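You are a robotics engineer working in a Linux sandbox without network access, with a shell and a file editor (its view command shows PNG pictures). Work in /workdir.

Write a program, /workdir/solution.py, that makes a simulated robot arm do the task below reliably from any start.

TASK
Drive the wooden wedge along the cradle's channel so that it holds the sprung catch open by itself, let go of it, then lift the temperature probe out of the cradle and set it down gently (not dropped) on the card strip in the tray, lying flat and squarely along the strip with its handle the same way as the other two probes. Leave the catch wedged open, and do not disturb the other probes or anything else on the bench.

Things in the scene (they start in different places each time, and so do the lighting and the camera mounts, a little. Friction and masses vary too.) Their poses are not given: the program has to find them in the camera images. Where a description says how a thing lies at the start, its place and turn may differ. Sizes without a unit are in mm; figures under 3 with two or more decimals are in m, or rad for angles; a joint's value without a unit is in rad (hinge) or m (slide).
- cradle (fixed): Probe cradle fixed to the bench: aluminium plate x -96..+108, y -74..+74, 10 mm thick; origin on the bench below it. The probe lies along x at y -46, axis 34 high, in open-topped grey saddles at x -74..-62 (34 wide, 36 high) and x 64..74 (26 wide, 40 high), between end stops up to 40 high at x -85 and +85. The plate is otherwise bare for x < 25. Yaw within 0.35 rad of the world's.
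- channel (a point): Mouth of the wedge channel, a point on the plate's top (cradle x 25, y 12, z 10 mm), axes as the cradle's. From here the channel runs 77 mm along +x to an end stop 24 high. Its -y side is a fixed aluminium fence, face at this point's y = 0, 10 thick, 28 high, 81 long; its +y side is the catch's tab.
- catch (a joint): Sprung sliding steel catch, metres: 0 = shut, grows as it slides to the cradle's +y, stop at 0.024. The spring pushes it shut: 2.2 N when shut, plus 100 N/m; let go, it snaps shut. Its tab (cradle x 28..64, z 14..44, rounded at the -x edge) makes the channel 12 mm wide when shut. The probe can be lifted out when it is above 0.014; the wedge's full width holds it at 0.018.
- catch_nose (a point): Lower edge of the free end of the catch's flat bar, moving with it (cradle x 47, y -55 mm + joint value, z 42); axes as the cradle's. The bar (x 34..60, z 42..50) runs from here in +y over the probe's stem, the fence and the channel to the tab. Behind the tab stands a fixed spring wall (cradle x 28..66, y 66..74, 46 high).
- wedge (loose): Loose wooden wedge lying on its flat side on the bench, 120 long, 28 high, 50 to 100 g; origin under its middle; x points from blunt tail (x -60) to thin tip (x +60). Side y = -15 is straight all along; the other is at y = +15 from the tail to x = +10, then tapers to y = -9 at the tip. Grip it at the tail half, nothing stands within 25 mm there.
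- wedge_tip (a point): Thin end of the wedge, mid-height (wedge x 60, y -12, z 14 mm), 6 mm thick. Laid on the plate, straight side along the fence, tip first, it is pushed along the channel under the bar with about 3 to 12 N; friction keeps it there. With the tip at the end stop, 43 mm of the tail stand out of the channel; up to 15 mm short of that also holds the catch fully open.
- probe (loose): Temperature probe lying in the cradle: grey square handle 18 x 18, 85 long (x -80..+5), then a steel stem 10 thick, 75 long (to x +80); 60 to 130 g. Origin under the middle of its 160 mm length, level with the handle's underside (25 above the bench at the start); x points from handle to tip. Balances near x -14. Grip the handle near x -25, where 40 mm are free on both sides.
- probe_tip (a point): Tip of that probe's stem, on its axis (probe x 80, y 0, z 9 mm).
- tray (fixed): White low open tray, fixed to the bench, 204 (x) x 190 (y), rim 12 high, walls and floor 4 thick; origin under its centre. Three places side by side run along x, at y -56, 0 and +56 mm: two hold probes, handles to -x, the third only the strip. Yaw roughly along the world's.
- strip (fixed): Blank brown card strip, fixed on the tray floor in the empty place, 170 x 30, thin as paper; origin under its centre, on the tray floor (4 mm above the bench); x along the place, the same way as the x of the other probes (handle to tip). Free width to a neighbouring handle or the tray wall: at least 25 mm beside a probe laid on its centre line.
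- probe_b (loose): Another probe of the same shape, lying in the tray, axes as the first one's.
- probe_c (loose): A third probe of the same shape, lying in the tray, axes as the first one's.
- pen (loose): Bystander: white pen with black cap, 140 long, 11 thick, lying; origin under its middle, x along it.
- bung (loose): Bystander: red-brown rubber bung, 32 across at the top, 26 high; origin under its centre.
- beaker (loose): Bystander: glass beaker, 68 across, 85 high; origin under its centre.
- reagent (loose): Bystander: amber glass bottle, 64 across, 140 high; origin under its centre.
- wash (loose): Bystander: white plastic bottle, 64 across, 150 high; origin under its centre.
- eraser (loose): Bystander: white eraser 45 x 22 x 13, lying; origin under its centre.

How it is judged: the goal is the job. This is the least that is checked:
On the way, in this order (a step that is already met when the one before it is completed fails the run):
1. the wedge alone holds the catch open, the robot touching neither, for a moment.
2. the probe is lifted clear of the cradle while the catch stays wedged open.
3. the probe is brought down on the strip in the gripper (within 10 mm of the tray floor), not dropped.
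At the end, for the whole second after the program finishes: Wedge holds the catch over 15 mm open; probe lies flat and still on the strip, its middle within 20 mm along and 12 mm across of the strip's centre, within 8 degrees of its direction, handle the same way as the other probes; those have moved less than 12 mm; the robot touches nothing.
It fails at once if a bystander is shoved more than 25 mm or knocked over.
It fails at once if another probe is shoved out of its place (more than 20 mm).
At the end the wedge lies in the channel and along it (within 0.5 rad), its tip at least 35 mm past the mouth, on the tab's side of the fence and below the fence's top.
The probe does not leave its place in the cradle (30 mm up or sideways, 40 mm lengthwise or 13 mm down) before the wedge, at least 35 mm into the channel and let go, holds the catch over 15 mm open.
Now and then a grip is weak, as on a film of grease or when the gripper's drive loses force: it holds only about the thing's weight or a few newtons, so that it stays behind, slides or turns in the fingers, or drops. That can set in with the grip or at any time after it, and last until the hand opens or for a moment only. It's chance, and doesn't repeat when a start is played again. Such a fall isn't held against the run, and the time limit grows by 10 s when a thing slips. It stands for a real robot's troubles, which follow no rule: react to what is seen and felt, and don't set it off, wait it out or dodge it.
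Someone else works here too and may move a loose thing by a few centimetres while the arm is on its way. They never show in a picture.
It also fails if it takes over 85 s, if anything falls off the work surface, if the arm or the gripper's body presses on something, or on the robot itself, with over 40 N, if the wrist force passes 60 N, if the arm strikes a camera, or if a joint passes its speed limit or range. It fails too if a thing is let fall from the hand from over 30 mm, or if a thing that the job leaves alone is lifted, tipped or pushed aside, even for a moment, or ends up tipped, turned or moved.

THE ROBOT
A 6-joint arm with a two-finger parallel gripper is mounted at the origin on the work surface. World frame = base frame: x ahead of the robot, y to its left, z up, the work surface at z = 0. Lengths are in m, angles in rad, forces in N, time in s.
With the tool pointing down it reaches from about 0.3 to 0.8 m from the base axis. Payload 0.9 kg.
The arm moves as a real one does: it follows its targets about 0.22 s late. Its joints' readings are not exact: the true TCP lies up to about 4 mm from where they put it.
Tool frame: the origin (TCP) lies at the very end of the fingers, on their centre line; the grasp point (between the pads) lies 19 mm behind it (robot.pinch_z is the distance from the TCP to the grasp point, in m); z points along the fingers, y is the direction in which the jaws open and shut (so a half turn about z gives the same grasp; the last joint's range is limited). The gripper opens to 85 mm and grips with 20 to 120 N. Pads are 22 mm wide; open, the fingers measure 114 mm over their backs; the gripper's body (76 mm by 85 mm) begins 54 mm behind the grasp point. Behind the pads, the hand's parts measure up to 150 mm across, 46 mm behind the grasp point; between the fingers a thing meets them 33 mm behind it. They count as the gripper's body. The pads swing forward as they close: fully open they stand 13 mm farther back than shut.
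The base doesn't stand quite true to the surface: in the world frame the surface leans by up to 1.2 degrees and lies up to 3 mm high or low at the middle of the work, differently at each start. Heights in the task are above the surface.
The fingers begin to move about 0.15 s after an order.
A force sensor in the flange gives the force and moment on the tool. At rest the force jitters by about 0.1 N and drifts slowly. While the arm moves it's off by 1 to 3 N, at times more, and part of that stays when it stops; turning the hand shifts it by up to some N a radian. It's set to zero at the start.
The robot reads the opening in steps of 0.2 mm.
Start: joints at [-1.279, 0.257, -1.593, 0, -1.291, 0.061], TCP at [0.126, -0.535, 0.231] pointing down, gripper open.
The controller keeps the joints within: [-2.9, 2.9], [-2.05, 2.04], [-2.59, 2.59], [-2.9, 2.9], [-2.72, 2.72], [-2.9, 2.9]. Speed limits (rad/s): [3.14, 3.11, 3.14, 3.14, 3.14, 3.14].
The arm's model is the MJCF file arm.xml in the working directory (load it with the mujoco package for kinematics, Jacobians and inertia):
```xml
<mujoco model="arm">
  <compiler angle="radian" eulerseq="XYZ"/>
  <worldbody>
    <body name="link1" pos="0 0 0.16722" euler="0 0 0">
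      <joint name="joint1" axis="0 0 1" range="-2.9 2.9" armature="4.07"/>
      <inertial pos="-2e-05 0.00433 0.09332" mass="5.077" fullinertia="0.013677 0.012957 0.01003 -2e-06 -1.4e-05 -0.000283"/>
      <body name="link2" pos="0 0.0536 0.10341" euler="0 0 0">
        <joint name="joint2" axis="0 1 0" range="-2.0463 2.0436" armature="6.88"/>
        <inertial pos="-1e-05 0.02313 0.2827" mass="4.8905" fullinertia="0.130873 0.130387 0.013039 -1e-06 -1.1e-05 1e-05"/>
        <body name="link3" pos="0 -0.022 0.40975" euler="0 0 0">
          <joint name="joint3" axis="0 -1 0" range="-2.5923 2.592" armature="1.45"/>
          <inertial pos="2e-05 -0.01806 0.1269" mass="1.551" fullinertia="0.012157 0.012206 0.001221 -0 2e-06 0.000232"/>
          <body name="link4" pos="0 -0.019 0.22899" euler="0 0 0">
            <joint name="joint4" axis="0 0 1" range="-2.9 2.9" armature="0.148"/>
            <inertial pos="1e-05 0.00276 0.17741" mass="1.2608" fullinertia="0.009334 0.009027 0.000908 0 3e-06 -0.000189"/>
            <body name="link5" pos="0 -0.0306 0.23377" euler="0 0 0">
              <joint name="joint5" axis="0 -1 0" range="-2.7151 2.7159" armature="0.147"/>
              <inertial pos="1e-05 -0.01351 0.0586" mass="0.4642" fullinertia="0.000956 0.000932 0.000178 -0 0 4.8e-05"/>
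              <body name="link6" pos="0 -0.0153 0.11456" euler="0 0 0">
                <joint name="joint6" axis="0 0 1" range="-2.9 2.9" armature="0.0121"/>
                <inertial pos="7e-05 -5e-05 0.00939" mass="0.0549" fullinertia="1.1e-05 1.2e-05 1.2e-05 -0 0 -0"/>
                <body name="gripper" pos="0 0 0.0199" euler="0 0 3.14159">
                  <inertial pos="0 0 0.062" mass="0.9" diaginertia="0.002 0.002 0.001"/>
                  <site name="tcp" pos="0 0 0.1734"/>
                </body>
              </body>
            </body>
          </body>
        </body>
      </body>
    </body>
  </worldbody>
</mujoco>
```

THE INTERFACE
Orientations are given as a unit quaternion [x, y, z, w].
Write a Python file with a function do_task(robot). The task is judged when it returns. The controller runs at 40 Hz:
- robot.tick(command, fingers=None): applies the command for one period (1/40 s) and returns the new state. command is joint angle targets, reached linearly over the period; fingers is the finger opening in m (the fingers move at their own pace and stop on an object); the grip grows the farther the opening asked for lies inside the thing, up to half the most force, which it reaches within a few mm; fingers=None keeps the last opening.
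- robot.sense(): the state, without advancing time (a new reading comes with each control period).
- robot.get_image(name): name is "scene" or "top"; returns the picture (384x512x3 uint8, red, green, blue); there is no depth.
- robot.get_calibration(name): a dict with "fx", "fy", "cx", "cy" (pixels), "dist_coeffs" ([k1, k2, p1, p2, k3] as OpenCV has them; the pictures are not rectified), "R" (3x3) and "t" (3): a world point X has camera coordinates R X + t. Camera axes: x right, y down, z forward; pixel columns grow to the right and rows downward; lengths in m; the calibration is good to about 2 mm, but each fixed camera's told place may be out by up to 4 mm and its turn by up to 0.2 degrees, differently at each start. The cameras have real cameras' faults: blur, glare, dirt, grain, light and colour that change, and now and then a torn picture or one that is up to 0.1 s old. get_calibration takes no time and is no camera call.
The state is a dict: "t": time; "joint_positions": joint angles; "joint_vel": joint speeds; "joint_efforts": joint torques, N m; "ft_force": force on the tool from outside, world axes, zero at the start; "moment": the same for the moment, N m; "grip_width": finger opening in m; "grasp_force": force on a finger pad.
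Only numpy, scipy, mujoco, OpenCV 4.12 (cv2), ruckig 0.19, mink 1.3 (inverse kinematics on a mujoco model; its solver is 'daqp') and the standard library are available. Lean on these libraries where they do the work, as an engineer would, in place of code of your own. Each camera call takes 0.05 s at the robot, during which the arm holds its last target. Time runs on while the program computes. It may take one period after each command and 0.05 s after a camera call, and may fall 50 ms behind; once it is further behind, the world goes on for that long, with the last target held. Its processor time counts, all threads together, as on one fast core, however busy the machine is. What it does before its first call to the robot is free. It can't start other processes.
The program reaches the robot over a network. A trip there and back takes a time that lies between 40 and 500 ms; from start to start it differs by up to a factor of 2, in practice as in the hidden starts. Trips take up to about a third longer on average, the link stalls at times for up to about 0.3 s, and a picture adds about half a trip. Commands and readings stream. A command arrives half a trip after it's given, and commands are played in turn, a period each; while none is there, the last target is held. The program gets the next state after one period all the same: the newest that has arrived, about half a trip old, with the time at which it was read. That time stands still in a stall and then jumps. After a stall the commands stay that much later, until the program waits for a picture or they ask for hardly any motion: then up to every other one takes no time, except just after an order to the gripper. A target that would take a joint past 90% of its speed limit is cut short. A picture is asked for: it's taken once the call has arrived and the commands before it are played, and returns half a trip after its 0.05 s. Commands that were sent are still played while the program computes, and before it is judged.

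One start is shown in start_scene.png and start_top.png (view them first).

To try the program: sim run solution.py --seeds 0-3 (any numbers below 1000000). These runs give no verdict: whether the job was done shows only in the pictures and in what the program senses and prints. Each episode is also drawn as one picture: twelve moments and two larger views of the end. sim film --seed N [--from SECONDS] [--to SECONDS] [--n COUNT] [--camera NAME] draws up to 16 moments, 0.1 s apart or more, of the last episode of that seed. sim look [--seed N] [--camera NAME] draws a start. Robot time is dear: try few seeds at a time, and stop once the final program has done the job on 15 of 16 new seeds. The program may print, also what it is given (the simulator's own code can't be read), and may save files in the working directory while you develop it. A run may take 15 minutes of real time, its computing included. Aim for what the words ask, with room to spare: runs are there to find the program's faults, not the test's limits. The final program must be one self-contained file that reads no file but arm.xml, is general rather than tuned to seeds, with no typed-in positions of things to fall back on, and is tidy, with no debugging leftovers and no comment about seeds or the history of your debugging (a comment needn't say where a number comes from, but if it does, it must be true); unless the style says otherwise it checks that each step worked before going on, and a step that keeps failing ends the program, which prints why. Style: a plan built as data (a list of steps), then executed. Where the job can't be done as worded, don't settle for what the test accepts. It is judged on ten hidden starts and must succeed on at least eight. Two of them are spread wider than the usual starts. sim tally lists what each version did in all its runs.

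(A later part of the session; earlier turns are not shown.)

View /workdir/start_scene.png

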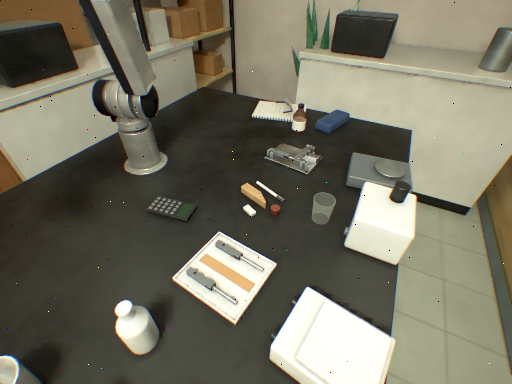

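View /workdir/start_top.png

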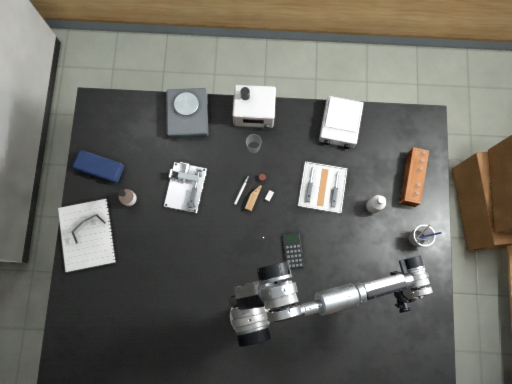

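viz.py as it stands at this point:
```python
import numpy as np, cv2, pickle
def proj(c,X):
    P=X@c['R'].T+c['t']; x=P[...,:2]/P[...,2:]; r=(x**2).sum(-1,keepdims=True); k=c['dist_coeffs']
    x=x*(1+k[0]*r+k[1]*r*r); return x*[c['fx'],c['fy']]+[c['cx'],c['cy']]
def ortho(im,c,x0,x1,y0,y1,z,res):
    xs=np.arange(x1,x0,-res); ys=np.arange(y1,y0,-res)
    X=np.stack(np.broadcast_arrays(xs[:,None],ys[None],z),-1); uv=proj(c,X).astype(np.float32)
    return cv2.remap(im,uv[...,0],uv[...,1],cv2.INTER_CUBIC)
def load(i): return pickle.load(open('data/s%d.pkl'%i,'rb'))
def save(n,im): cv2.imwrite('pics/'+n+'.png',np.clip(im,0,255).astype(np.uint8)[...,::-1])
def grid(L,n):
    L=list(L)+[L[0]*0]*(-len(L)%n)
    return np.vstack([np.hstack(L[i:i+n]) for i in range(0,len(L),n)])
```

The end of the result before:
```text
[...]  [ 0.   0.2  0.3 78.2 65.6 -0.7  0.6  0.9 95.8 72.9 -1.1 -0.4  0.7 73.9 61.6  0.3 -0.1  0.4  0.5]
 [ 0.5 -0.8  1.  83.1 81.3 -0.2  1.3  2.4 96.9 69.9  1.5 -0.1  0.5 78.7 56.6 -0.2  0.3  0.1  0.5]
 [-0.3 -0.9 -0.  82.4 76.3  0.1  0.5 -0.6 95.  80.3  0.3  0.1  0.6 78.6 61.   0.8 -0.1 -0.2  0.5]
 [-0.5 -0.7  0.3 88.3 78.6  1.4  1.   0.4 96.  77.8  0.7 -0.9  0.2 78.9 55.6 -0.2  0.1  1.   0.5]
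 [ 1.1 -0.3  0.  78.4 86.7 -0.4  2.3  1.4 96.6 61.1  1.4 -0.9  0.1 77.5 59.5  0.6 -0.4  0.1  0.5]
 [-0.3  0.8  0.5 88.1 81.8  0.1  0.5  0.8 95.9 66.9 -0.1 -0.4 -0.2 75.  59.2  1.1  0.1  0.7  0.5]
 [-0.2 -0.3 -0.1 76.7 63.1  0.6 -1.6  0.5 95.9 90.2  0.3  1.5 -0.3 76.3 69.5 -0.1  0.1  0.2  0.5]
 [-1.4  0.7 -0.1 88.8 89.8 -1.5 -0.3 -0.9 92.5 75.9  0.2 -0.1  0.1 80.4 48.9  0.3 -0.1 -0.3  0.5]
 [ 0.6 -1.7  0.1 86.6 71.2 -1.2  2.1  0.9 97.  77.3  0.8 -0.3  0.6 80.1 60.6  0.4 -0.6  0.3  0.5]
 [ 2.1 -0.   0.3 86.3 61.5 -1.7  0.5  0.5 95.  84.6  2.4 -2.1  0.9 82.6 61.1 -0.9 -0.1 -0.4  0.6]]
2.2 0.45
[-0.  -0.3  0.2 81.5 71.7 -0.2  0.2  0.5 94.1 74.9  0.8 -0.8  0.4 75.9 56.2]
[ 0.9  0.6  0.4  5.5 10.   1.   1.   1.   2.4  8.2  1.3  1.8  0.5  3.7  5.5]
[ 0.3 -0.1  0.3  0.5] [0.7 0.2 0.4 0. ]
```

```bash
cd /workdir; sed -i 's/^LENS_BLUR = .*/LENS_BLUR = 0.45/' src/a_vision.py
cat > src/b_arm.py <<'E'


# ---------------------------------------------------------------- the arm

class Arm:
    """Moves the hand, pointing down. A hand pose is the array (x, y, z, yaw) of the TCP."""

    def __init__(self, robot, model):
        self.robot, self.model, self.data = robot, model, mujoco.MjData(model)
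        self.state = robot.sense()
        self.joints = np.array(self.state["joint_positions"], float)
        self.target = self.measured()
        self.opening = None

    def _forward(self, joints):
        self.data.qpos[:] = joints
        mujoco.mj_kinematics(self.model, self.data)
        return self.data.site_xpos[0], self.data.site_xmat[0].reshape(3, 3)

    def _inverse(self, hand):
        wanted = rotation(UP * hand[3]) * (1, -1, -1)
        joints, jacobian = self.joints.copy(), np.zeros((6, 6))
        for _ in range(3):
            position, turn = self._forward(joints)
            mujoco.mj_comPos(self.model, self.data)
            mujoco.mj_jacSite(self.model, self.data, jacobian[:3], jacobian[3:], 0)
            error = np.r_[hand[:3] - position, cv2.Rodrigues(wanted @ turn.T)[0].ravel()]
            joints += np.linalg.solve(jacobian.T @ jacobian + 1e-6 * np.eye(6), jacobian.T @ error)
        if np.linalg.norm(error) > MM or np.any(abs(joints) > self.model.jnt_range[:, 1] - 0.03):
            raise CannotGoOn("the hand would have to go out of reach")
        return joints

    def measured(self):
        position, turn = self._forward(self.state["joint_positions"])
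        return np.r_[position, np.arctan2(turn[1, 0], turn[0, 0])]

    def tick(self, hand):
        self.joints, self.target = self._inverse(hand), np.array(hand)
        self.state = self.robot.tick(self.joints, self.opening)

    def wait(self, seconds):
        for _ in range(round(seconds / DT)):
            self.tick(self.target)

    def move(self, *legs, ease=0.4):
        times, hands = [0.0], [self.target]
        for hand, speed in legs:
            change = hand - hands[-1]
            times.append(times[-1] + max(np.linalg.norm(change[:3]) / speed, abs(change[3]) / 1.2, 1e-3))
            hands.append(hand)
        window = np.hanning(round(ease / DT) + 2)[1:-1]
        clock = np.arange(2 - len(window), times[-1] / DT + len(window)) * DT
        for hand in np.transpose([np.convolve(np.interp(clock, times, axis), window / window.sum(), "valid")
                                  for axis in np.transpose(hands)]):
            self.tick(hand)
E
cat > src/log.py <<'E'

_do_task = do_task
def do_task(robot):
    import pickle
    class W:
        pinch_z=robot.pinch_z
        def __init__(s): s.L=[]; s.I=[]; s.M=[]
        def sense(s): return robot.sense()
        def get_calibration(s,n): return robot.get_calibration(n)
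        def get_image(s,n):
            im=robot.get_image(n); s.I.append((robot.sense()['t'],n,im,s.L[-1][0] if s.L else robot.sense()['joint_positions'])); return im
        def tick(s,q,f=None):
            st=robot.tick(q,f); s.L.append((np.array(q),f,st)); return st
    np.set_printoptions(precision=1,suppress=True,linewidth=200)
    w=W()
    try: _do_task(w)
    finally:
        cal={n:robot.get_calibration(n) for n in CAMERAS}
        key='%05x'%(hash(tuple(np.ravel(cal['top']['t'])))&0xfffff); print('KEY',key)
        pickle.dump(dict(cal=cal,L=w.L,I=w.I),open('data/r_%s.pkl'%key,'wb'))
E
cat > src/exp.py <<'E'
def do_task(robot):
    arm=Arm(robot,mujoco.MjModel.from_xml_path('arm.xml')); rig=Rig(robot); print(arm.target*1e3)
    look=lambda:[View(n,despeckle(robot.get_image(n)),np.zeros((384,512),bool)) for n in CAMERAS]
    views=look()
    cr,tr,pl=find_fixtures(rig,views)
    w,sc=search(wood_map(rig,views,.02),WEDGE,np.arange(0,6.28,.13),MAP_IN_REACH&~within(tr,TRAY[0]))
    w=max((refine(rig,views[:1],WEDGE,p) for p in(w,offset(w,-.008,-.003,yaw=np.pi))),key=lambda r:r[1])[0]
    for sh,p in [(loaded_tray(pl),tr),(WEDGE,w),(LOADED_CRADLE,cr)]:
        a,_=refine(rig,views[:1],sh,p); b,_=refine_around(rig,views[1:],sh,a); rig.add_landmark({'top':a,'scene':b})
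    rig.solve()
    w=refine(rig,views[:1],WEDGE,w)[0]; cr=refine(rig,views[:1],LOADED_CRADLE,cr)[0]
    y0=arm.target[3]+1.28
    H=lambda p:np.r_[rig.point(p),y0+wrap(p.yaw-y0,np.pi)]
    def creep(d,dist,v,thr):
        arm.wait(.8); f0=arm.state['ft_force'].copy(); d=np.r_[d,0]; print('creep',arm.state['t'])
        for i in range(int(dist/v/DT)):
            arm.tick(arm.target+d*v*DT)
            if -(arm.state['ft_force']-f0)@d[:3]>thr:
                m=arm.measured(); print('hit',arm.state['t'],m*1e3,arm.target*1e3); arm.tick(arm.target+d*((m-arm.target)@d-.0003)); break
        arm.wait(.8)
    arm.opening=.052
    arm.move((H(offset(w,-.012,0,.2)),.6),(H(offset(w,-.012,0,.05)),.3)); look()
    arm.move((H(offset(w,-.012,0,.009)),.06)); arm.wait(.5); arm.opening=.022; arm.wait(1.5)
    st=offset(cr,-.045,.030,.01)
    arm.move((H(offset(w,-.012,0,.11)),.15),(H(offset(st,-.012,0,.1)),.3),(H(offset(st,-.012,0,.02)),.15))
    creep(-UP,.02,.005,3); print('exp',H(offset(st,-.012,0,.009))*1e3); z=arm.target[2]
    arm.opening=.05; arm.wait(1)
    arm.move((H(offset(st,-.012,0,.06)),.2),(H(offset(st,-.012,0,.17))+[0,.15,0,0],.5)); v=look()
    for vv in v:
        p,q=refine(rig,[vv],WEDGE,st); print(np.array(relative(p,st))*1e3,q)
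    p,q=refine(rig,v,WEDGE,st); e=relative(p,st)
    g=H(offset(st,-.04,0,0)); g[2]=z
    arm.move((g+[0,0,.07,0],.5),(g,.1)); arm.wait(.4); arm.opening=.022; arm.wait(1.2)
    g=H(offset(st,-.04,-e.y,0)); g[2]=z+.0015; arm.move((g,.02))
    c,s=np.cos(cr.yaw),np.sin(cr.yaw)
    creep([c,s,0],.02,.008,5); creep([s,-c,0],.006,.003,3); arm.move((arm.target+np.array([-s,c,0,0])*.0015,.02))
    creep([c,s,0],.05,.02,15); creep([c,s,0],.025,.005,12)
    arm.opening=.05; arm.wait(1)
    arm.move((arm.target+[0,0,.06,0],.2),(arm.target+[0,.15,.16,0],.5)); look()
E
cat src/a_vision.py src/b_arm.py src/exp.py src/log.py > dev.py; sim run dev.py --seeds 11 --film
cat > plot.py <<'E'
import sys,pickle,numpy as np,mujoco,cv2
d=pickle.load(open('data/r_%s.pkl'%sys.argv[1],'rb'))
m=mujoco.MjModel.from_xml_path('arm.xml'); D=mujoco.MjData(m)
def fk(q): D.qpos[:]=q; mujoco.mj_kinematics(m,D); return D.site_xpos[0].copy(),D.site_xmat[0].reshape(3,3).copy()
a,b=(float(sys.argv[2]),float(sys.argv[3])) if len(sys.argv)>2 else (0,999)
L=[l for l in d['L'] if a<=l[2]['t']<=b]
t=np.array([l[2]['t'] for l in L]); P=np.array([fk(l[2]['joint_positions'])[0] for l in L])*1e3; C=np.array([fk(l[0])[0] for l in L])*1e3
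Rr=np.array([fk(l[2]['joint_positions'])[1]*(1,-1,-1) for l in L]); Rr[:,:,:2]*=np.sign(Rr[-1,0,0])
g=lambda k:np.array([l[2][k] for l in L]); loc=lambda v:np.einsum('nij,ni->nj',Rr,v)
rows=[('pos(hand axes)',(P-P[-1]*[1,1,0])@Rr[-1]),('cmd-meas',np.clip(loc(C-P),-6,6)),('F',loc(g('ft_force'))),('M',loc(g('moment'))),('width',np.c_[g('grip_width'),[l[1] if l[1] is not None else .085 for l in L]]*1e3),('grip',g('grasp_force')[:,None])]
W,H=1700,210; im=np.full((H*len(rows),W+70,3),255,np.uint8)
X=lambda x:60+(x-t[0])/(t[-1]-t[0])*W
for i,(n,v) in enumerate(rows):
    lo,hi=v.min(),v.max()+1e-6; Y=lambda y:i*H+H-15-(y-lo)/(hi-lo)*(H-30)
    for y in np.linspace(lo,hi,6): cv2.line(im,(60,int(Y(y))),(W+60,int(Y(y))),(225,)*3); cv2.putText(im,'%.2f'%y,(0,int(Y(y))),0,.4,(0,0,0))
    for x in np.arange(np.ceil(t[0]),t[-1],1 if t[-1]-t[0]<45 else 2): cv2.line(im,(int(X(x)),i*H),(int(X(x)),i*H+H-15),(225,)*3); cv2.putText(im,'%d'%x,(int(X(x)),i*H+H-3),0,.4,(0,0,0))
    for k in range(v.shape[1]): cv2.polylines(im,[np.c_[X(t),Y(v[:,k])].astype(np.int32)],False,[(0,0,255),(0,160,0),(255,0,0)][k])
    cv2.putText(im,n,(70,i*H+14),0,.5,(0,0,0))
cv2.imwrite('pics/plot.png',im)
E
python plot.py 4b5e6
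```

View /workdir/pics/plot.png

```text
seed 11: ran (40.68 s, 0.66 s of it while the program computed)
  peaks (forces smoothed over 0.04 s; joint_speed as a share of its limit): {'wrist_N': 25.64, 'joint_speed': 0.33}
  printed:
    [  125.8  -535.1   230.7 -1340. ]
    creep 10.225
    hit 12.225 [ 415.4  217.6   17.8 -326.7] [ 415.4  217.6   16.  -326.8]
    exp [ 415.4  217.6   15.  -326.8]
    [-5.1 -7.7 23.   0. ] 0.48051224578748364
    [-1.6 -3.2 27.5  0. ] 0.6858647319725757
    creep 19.9583
    creep 24.0583
    hit 25.2083 [ 408.4  222.    18.7 -324.7] [ 407.9  220.4   19.6 -326.8]
    creep 27.2833
    creep 31.3833
    hit 35.9333 [ 473.7  201.4   19.4 -325.1] [ 477.9  200.3   19.6 -326.8]
    KEY 4b5e6
seed 11 drawn, picture: /workdir/pics/film_13_11.png
1 run
```

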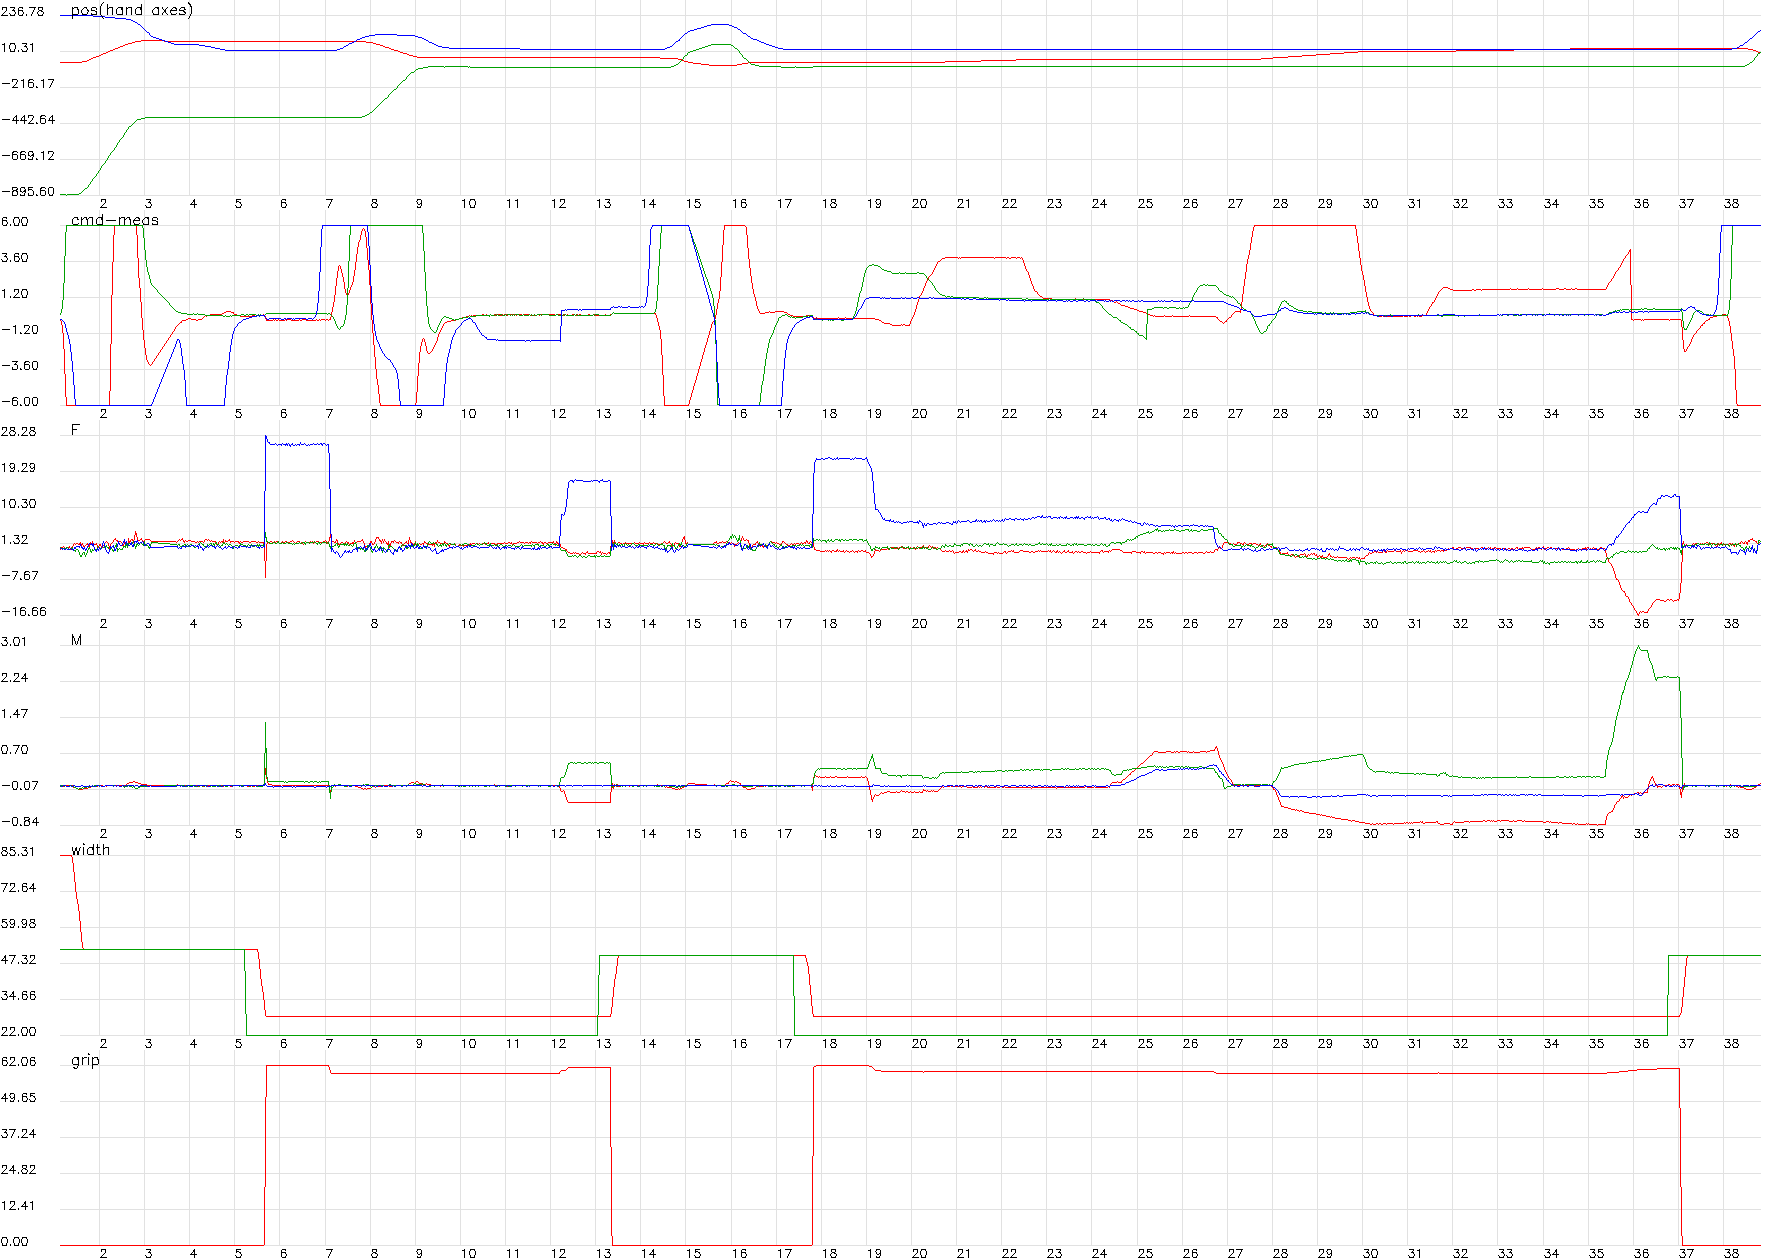

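View /workdir/pics/film_13_11.png

```bash
cd /workdir; python - <<'E'
from viz import *
import sys; sys.argv=['','4b5e6']
exec(open('plot.py').read())
np.set_printoptions(precision=3,suppress=True,linewidth=200)
F=loc(g('ft_force'));M=loc(g('moment'))
for i in range(len(t)):
    if (11.9<t[i]<12.8 and i%2==0) or (5.3<t[i]<5.9 and i%2==0) or (7<t[i]<14.2 and i%16==0): print(round(t[i],2),P[i,2].round(2),C[i,2].round(2),F[i],M[i],g('grip_width')[i])
save('z',grid([cv2.resize(i[2][90:290,120:400],None,fx=3,fy=3,interpolation=cv2.INTER_CUBIC) for i in d['I'][2:]],2))
E
```

View /workdir/pics/z.png

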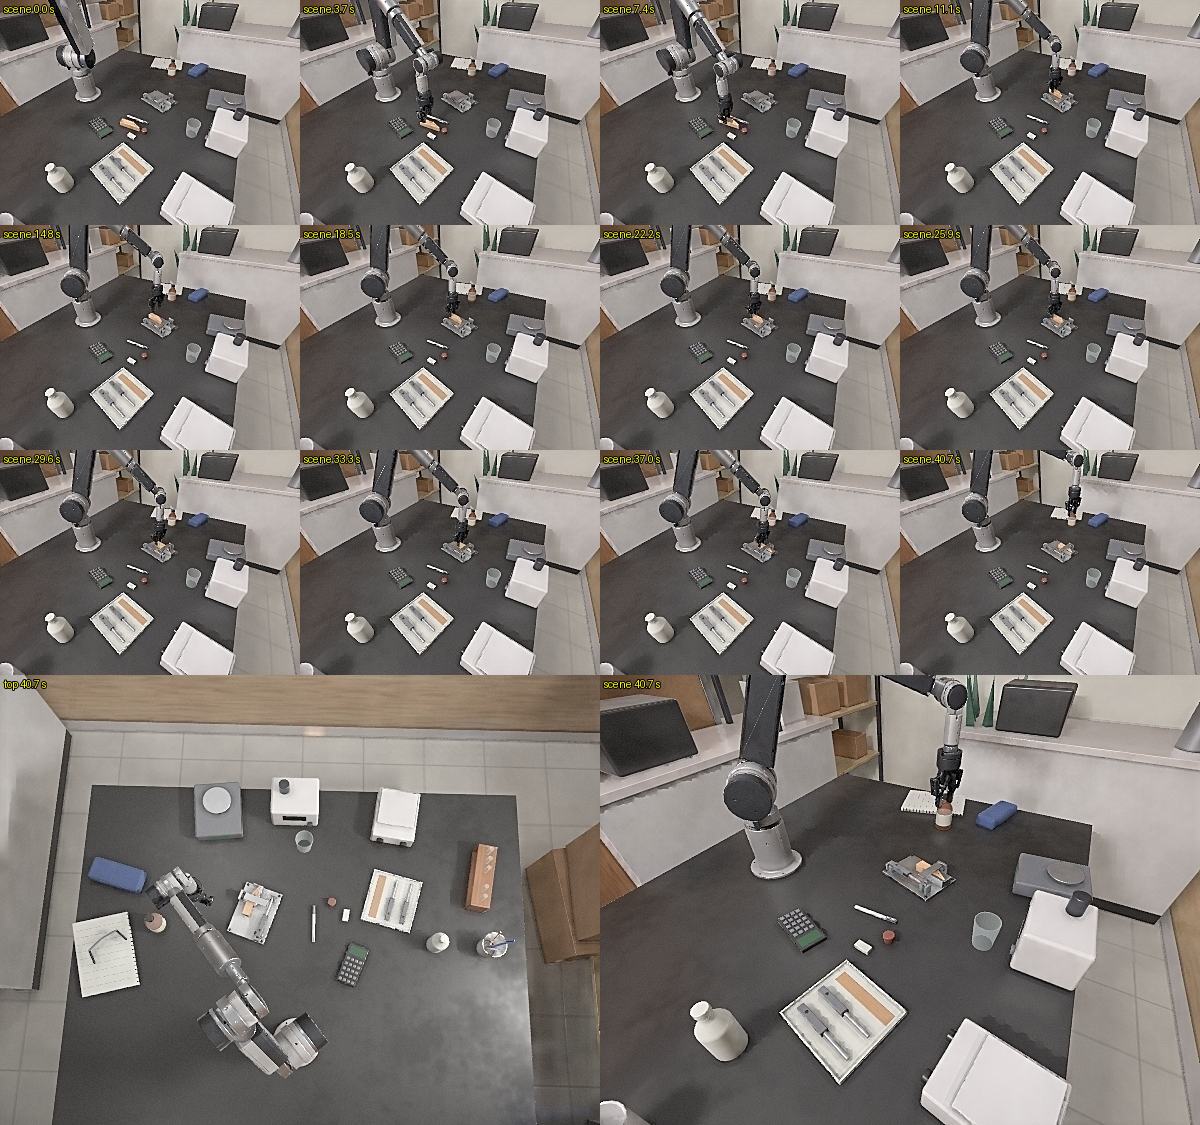

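```text
5.32 9.62 9.45 [1.374 0.627 0.203] [ 0.004 -0.007  0.001] 0.051917
5.38 9.59 9.45 [1.621 1.059 0.591] [0.003 0.    0.006] 0.051917
5.42 9.54 9.45 [1.637 0.452 0.594] [-0.005 -0.001  0.004] 0.051917
5.48 9.55 9.45 [1.457 0.419 0.417] [ 0.004 -0.003  0.005] 0.051917
5.52 9.5 9.45 [1.643 0.455 0.305] [ 0.001 -0.006  0.007] 0.050566
5.58 9.49 9.45 [1.555 0.527 0.591] [ 0.005 -0.006  0.   ] 0.043618
5.62 9.46 9.45 [1.422 0.661 0.321] [-0.002  0.007  0.003] 0.036284000000000004
5.68 9.65 9.45 [-7.413  4.038 28.276] [0.377 1.343 0.058] 0.029143
5.72 9.72 9.45 [ 1.366  1.591 26.751] [ 0.084  0.133 -0.008] 0.028564
5.78 9.71 9.45 [ 1.284  1.42  26.306] [ 0.023  0.092 -0.014] 0.028564
5.82 9.71 9.45 [ 1.532  1.305 25.807] [ 0.004  0.102 -0.013] 0.028564
5.88 9.68 9.45 [ 1.747  1.47  25.91 ] [ 0.01   0.093 -0.016] 0.028564
7.22 12.03 56.32 [ 1.558  0.64  -1.326] [-0.004  0.012  0.003] 0.028564
7.62 63.66 107.92 [ 1.045  0.607 -0.403] [0.009 0.017 0.003] 0.028564
8.02 107.46 108.71 [ 1.627 -0.773  0.11 ] [-0.036 -0.026  0.01 ] 0.028564
8.43 110.05 107.12 [ 0.154  0.861 -0.229] [-0.003  0.035  0.003] 0.028564
8.82 109.0 87.3 [ 1.289 -0.129  0.107] [ 0.017  0.009 -0.002] 0.028564
9.22 79.89 31.51 [1.416 0.197 0.566] [0.031 0.018 0.008] 0.028564
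9.62 32.27 26.02 [ 1.061  0.698 -0.782] [ 0.003 -0.003  0.012] 0.028564
10.02 26.62 26.02 [0.786 0.604 0.175] [ 0.01  -0.007  0.003] 0.028564
10.42 26.08 25.02 [ 1.239  0.777 -0.035] [ 0.008 -0.001  0.009] 0.028564
10.82 24.67 23.02 [1.27  0.92  0.355] [ 0.011 -0.003  0.004] 0.028564
11.22 22.71 21.02 [1.215 0.48  0.102] [ 0.004 -0.004 -0.002] 0.028564
11.62 20.73 19.02 [ 1.433  0.66  -0.33 ] [0.003 0.002 0.012] 0.028564
11.92 19.22 17.52 [ 1.235  0.93  -0.163] [0.018 0.007 0.003] 0.028564
11.98 18.97 17.27 [1.366 0.496 0.24 ] [ 0.012 -0.006 -0.001] 0.028564
12.02 18.73 17.02 [1.326 0.946 0.386] [ 0.008 -0.001  0.006] 0.028564
12.08 18.47 16.77 [1.579 0.927 0.083] [ 0.004 -0.006 -0.01 ] 0.028564
12.12 18.22 16.52 [1.569 0.831 0.234] [0.007 0.003 0.006] 0.028564
12.18 17.97 16.27 [1.04  0.814 0.178] [ 0.015 -0.004  0.002] 0.028564
12.22 17.78 16.02 [ 0.65  -0.336  5.685] [-0.096  0.131  0.001] 0.028564
12.28 17.77 18.08 [ 0.057 -0.524  8.237] [-0.106  0.179  0.002] 0.028564
12.32 17.73 18.08 [-0.201 -0.503  9.404] [-0.212  0.272 -0.004] 0.028564
12.38 17.73 18.08 [-0.776 -1.482 13.76 ] [-0.317  0.402  0.003] 0.028564
12.42 17.72 18.08 [-1.149 -1.967 16.679] [-0.345  0.486  0.01 ] 0.028564
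12.48 17.72 18.08 [-1.282 -1.823 16.961] [-0.352  0.489 -0.005] 0.028564
12.52 17.7 18.08 [-1.368 -1.712 16.914] [-0.363  0.49  -0.001] 0.028564
12.58 17.71 18.08 [-1.279 -2.059 16.863] [-0.365  0.482  0.001] 0.028564
12.62 17.75 18.08 [-1.199 -2.114 16.97 ] [-0.364  0.491  0.005] 0.028564
12.68 17.75 18.08 [-1.35  -2.037 17.021] [-0.352  0.487  0.003] 0.028564
12.72 17.73 18.08 [-1.193 -2.063 16.723] [-0.355  0.488  0.001] 0.028564
12.78 17.73 18.08 [-1.432 -2.264 16.578] [-0.352  0.497  0.008] 0.028564
12.82 17.73 18.08 [-0.878 -2.074 16.675] [-0.356  0.485  0.002] 0.028564
13.22 17.72 18.08 [-1.268 -1.93  16.737] [-0.344  0.485  0.002] 0.028564
13.62 17.55 18.08 [1.156 0.547 0.427] [ 0.004  0.004 -0.001] 0.049987000000000004
14.02 17.54 18.08 [1.232 0.676 0.492] [0.002 0.001 0.009] 0.049987000000000004
```

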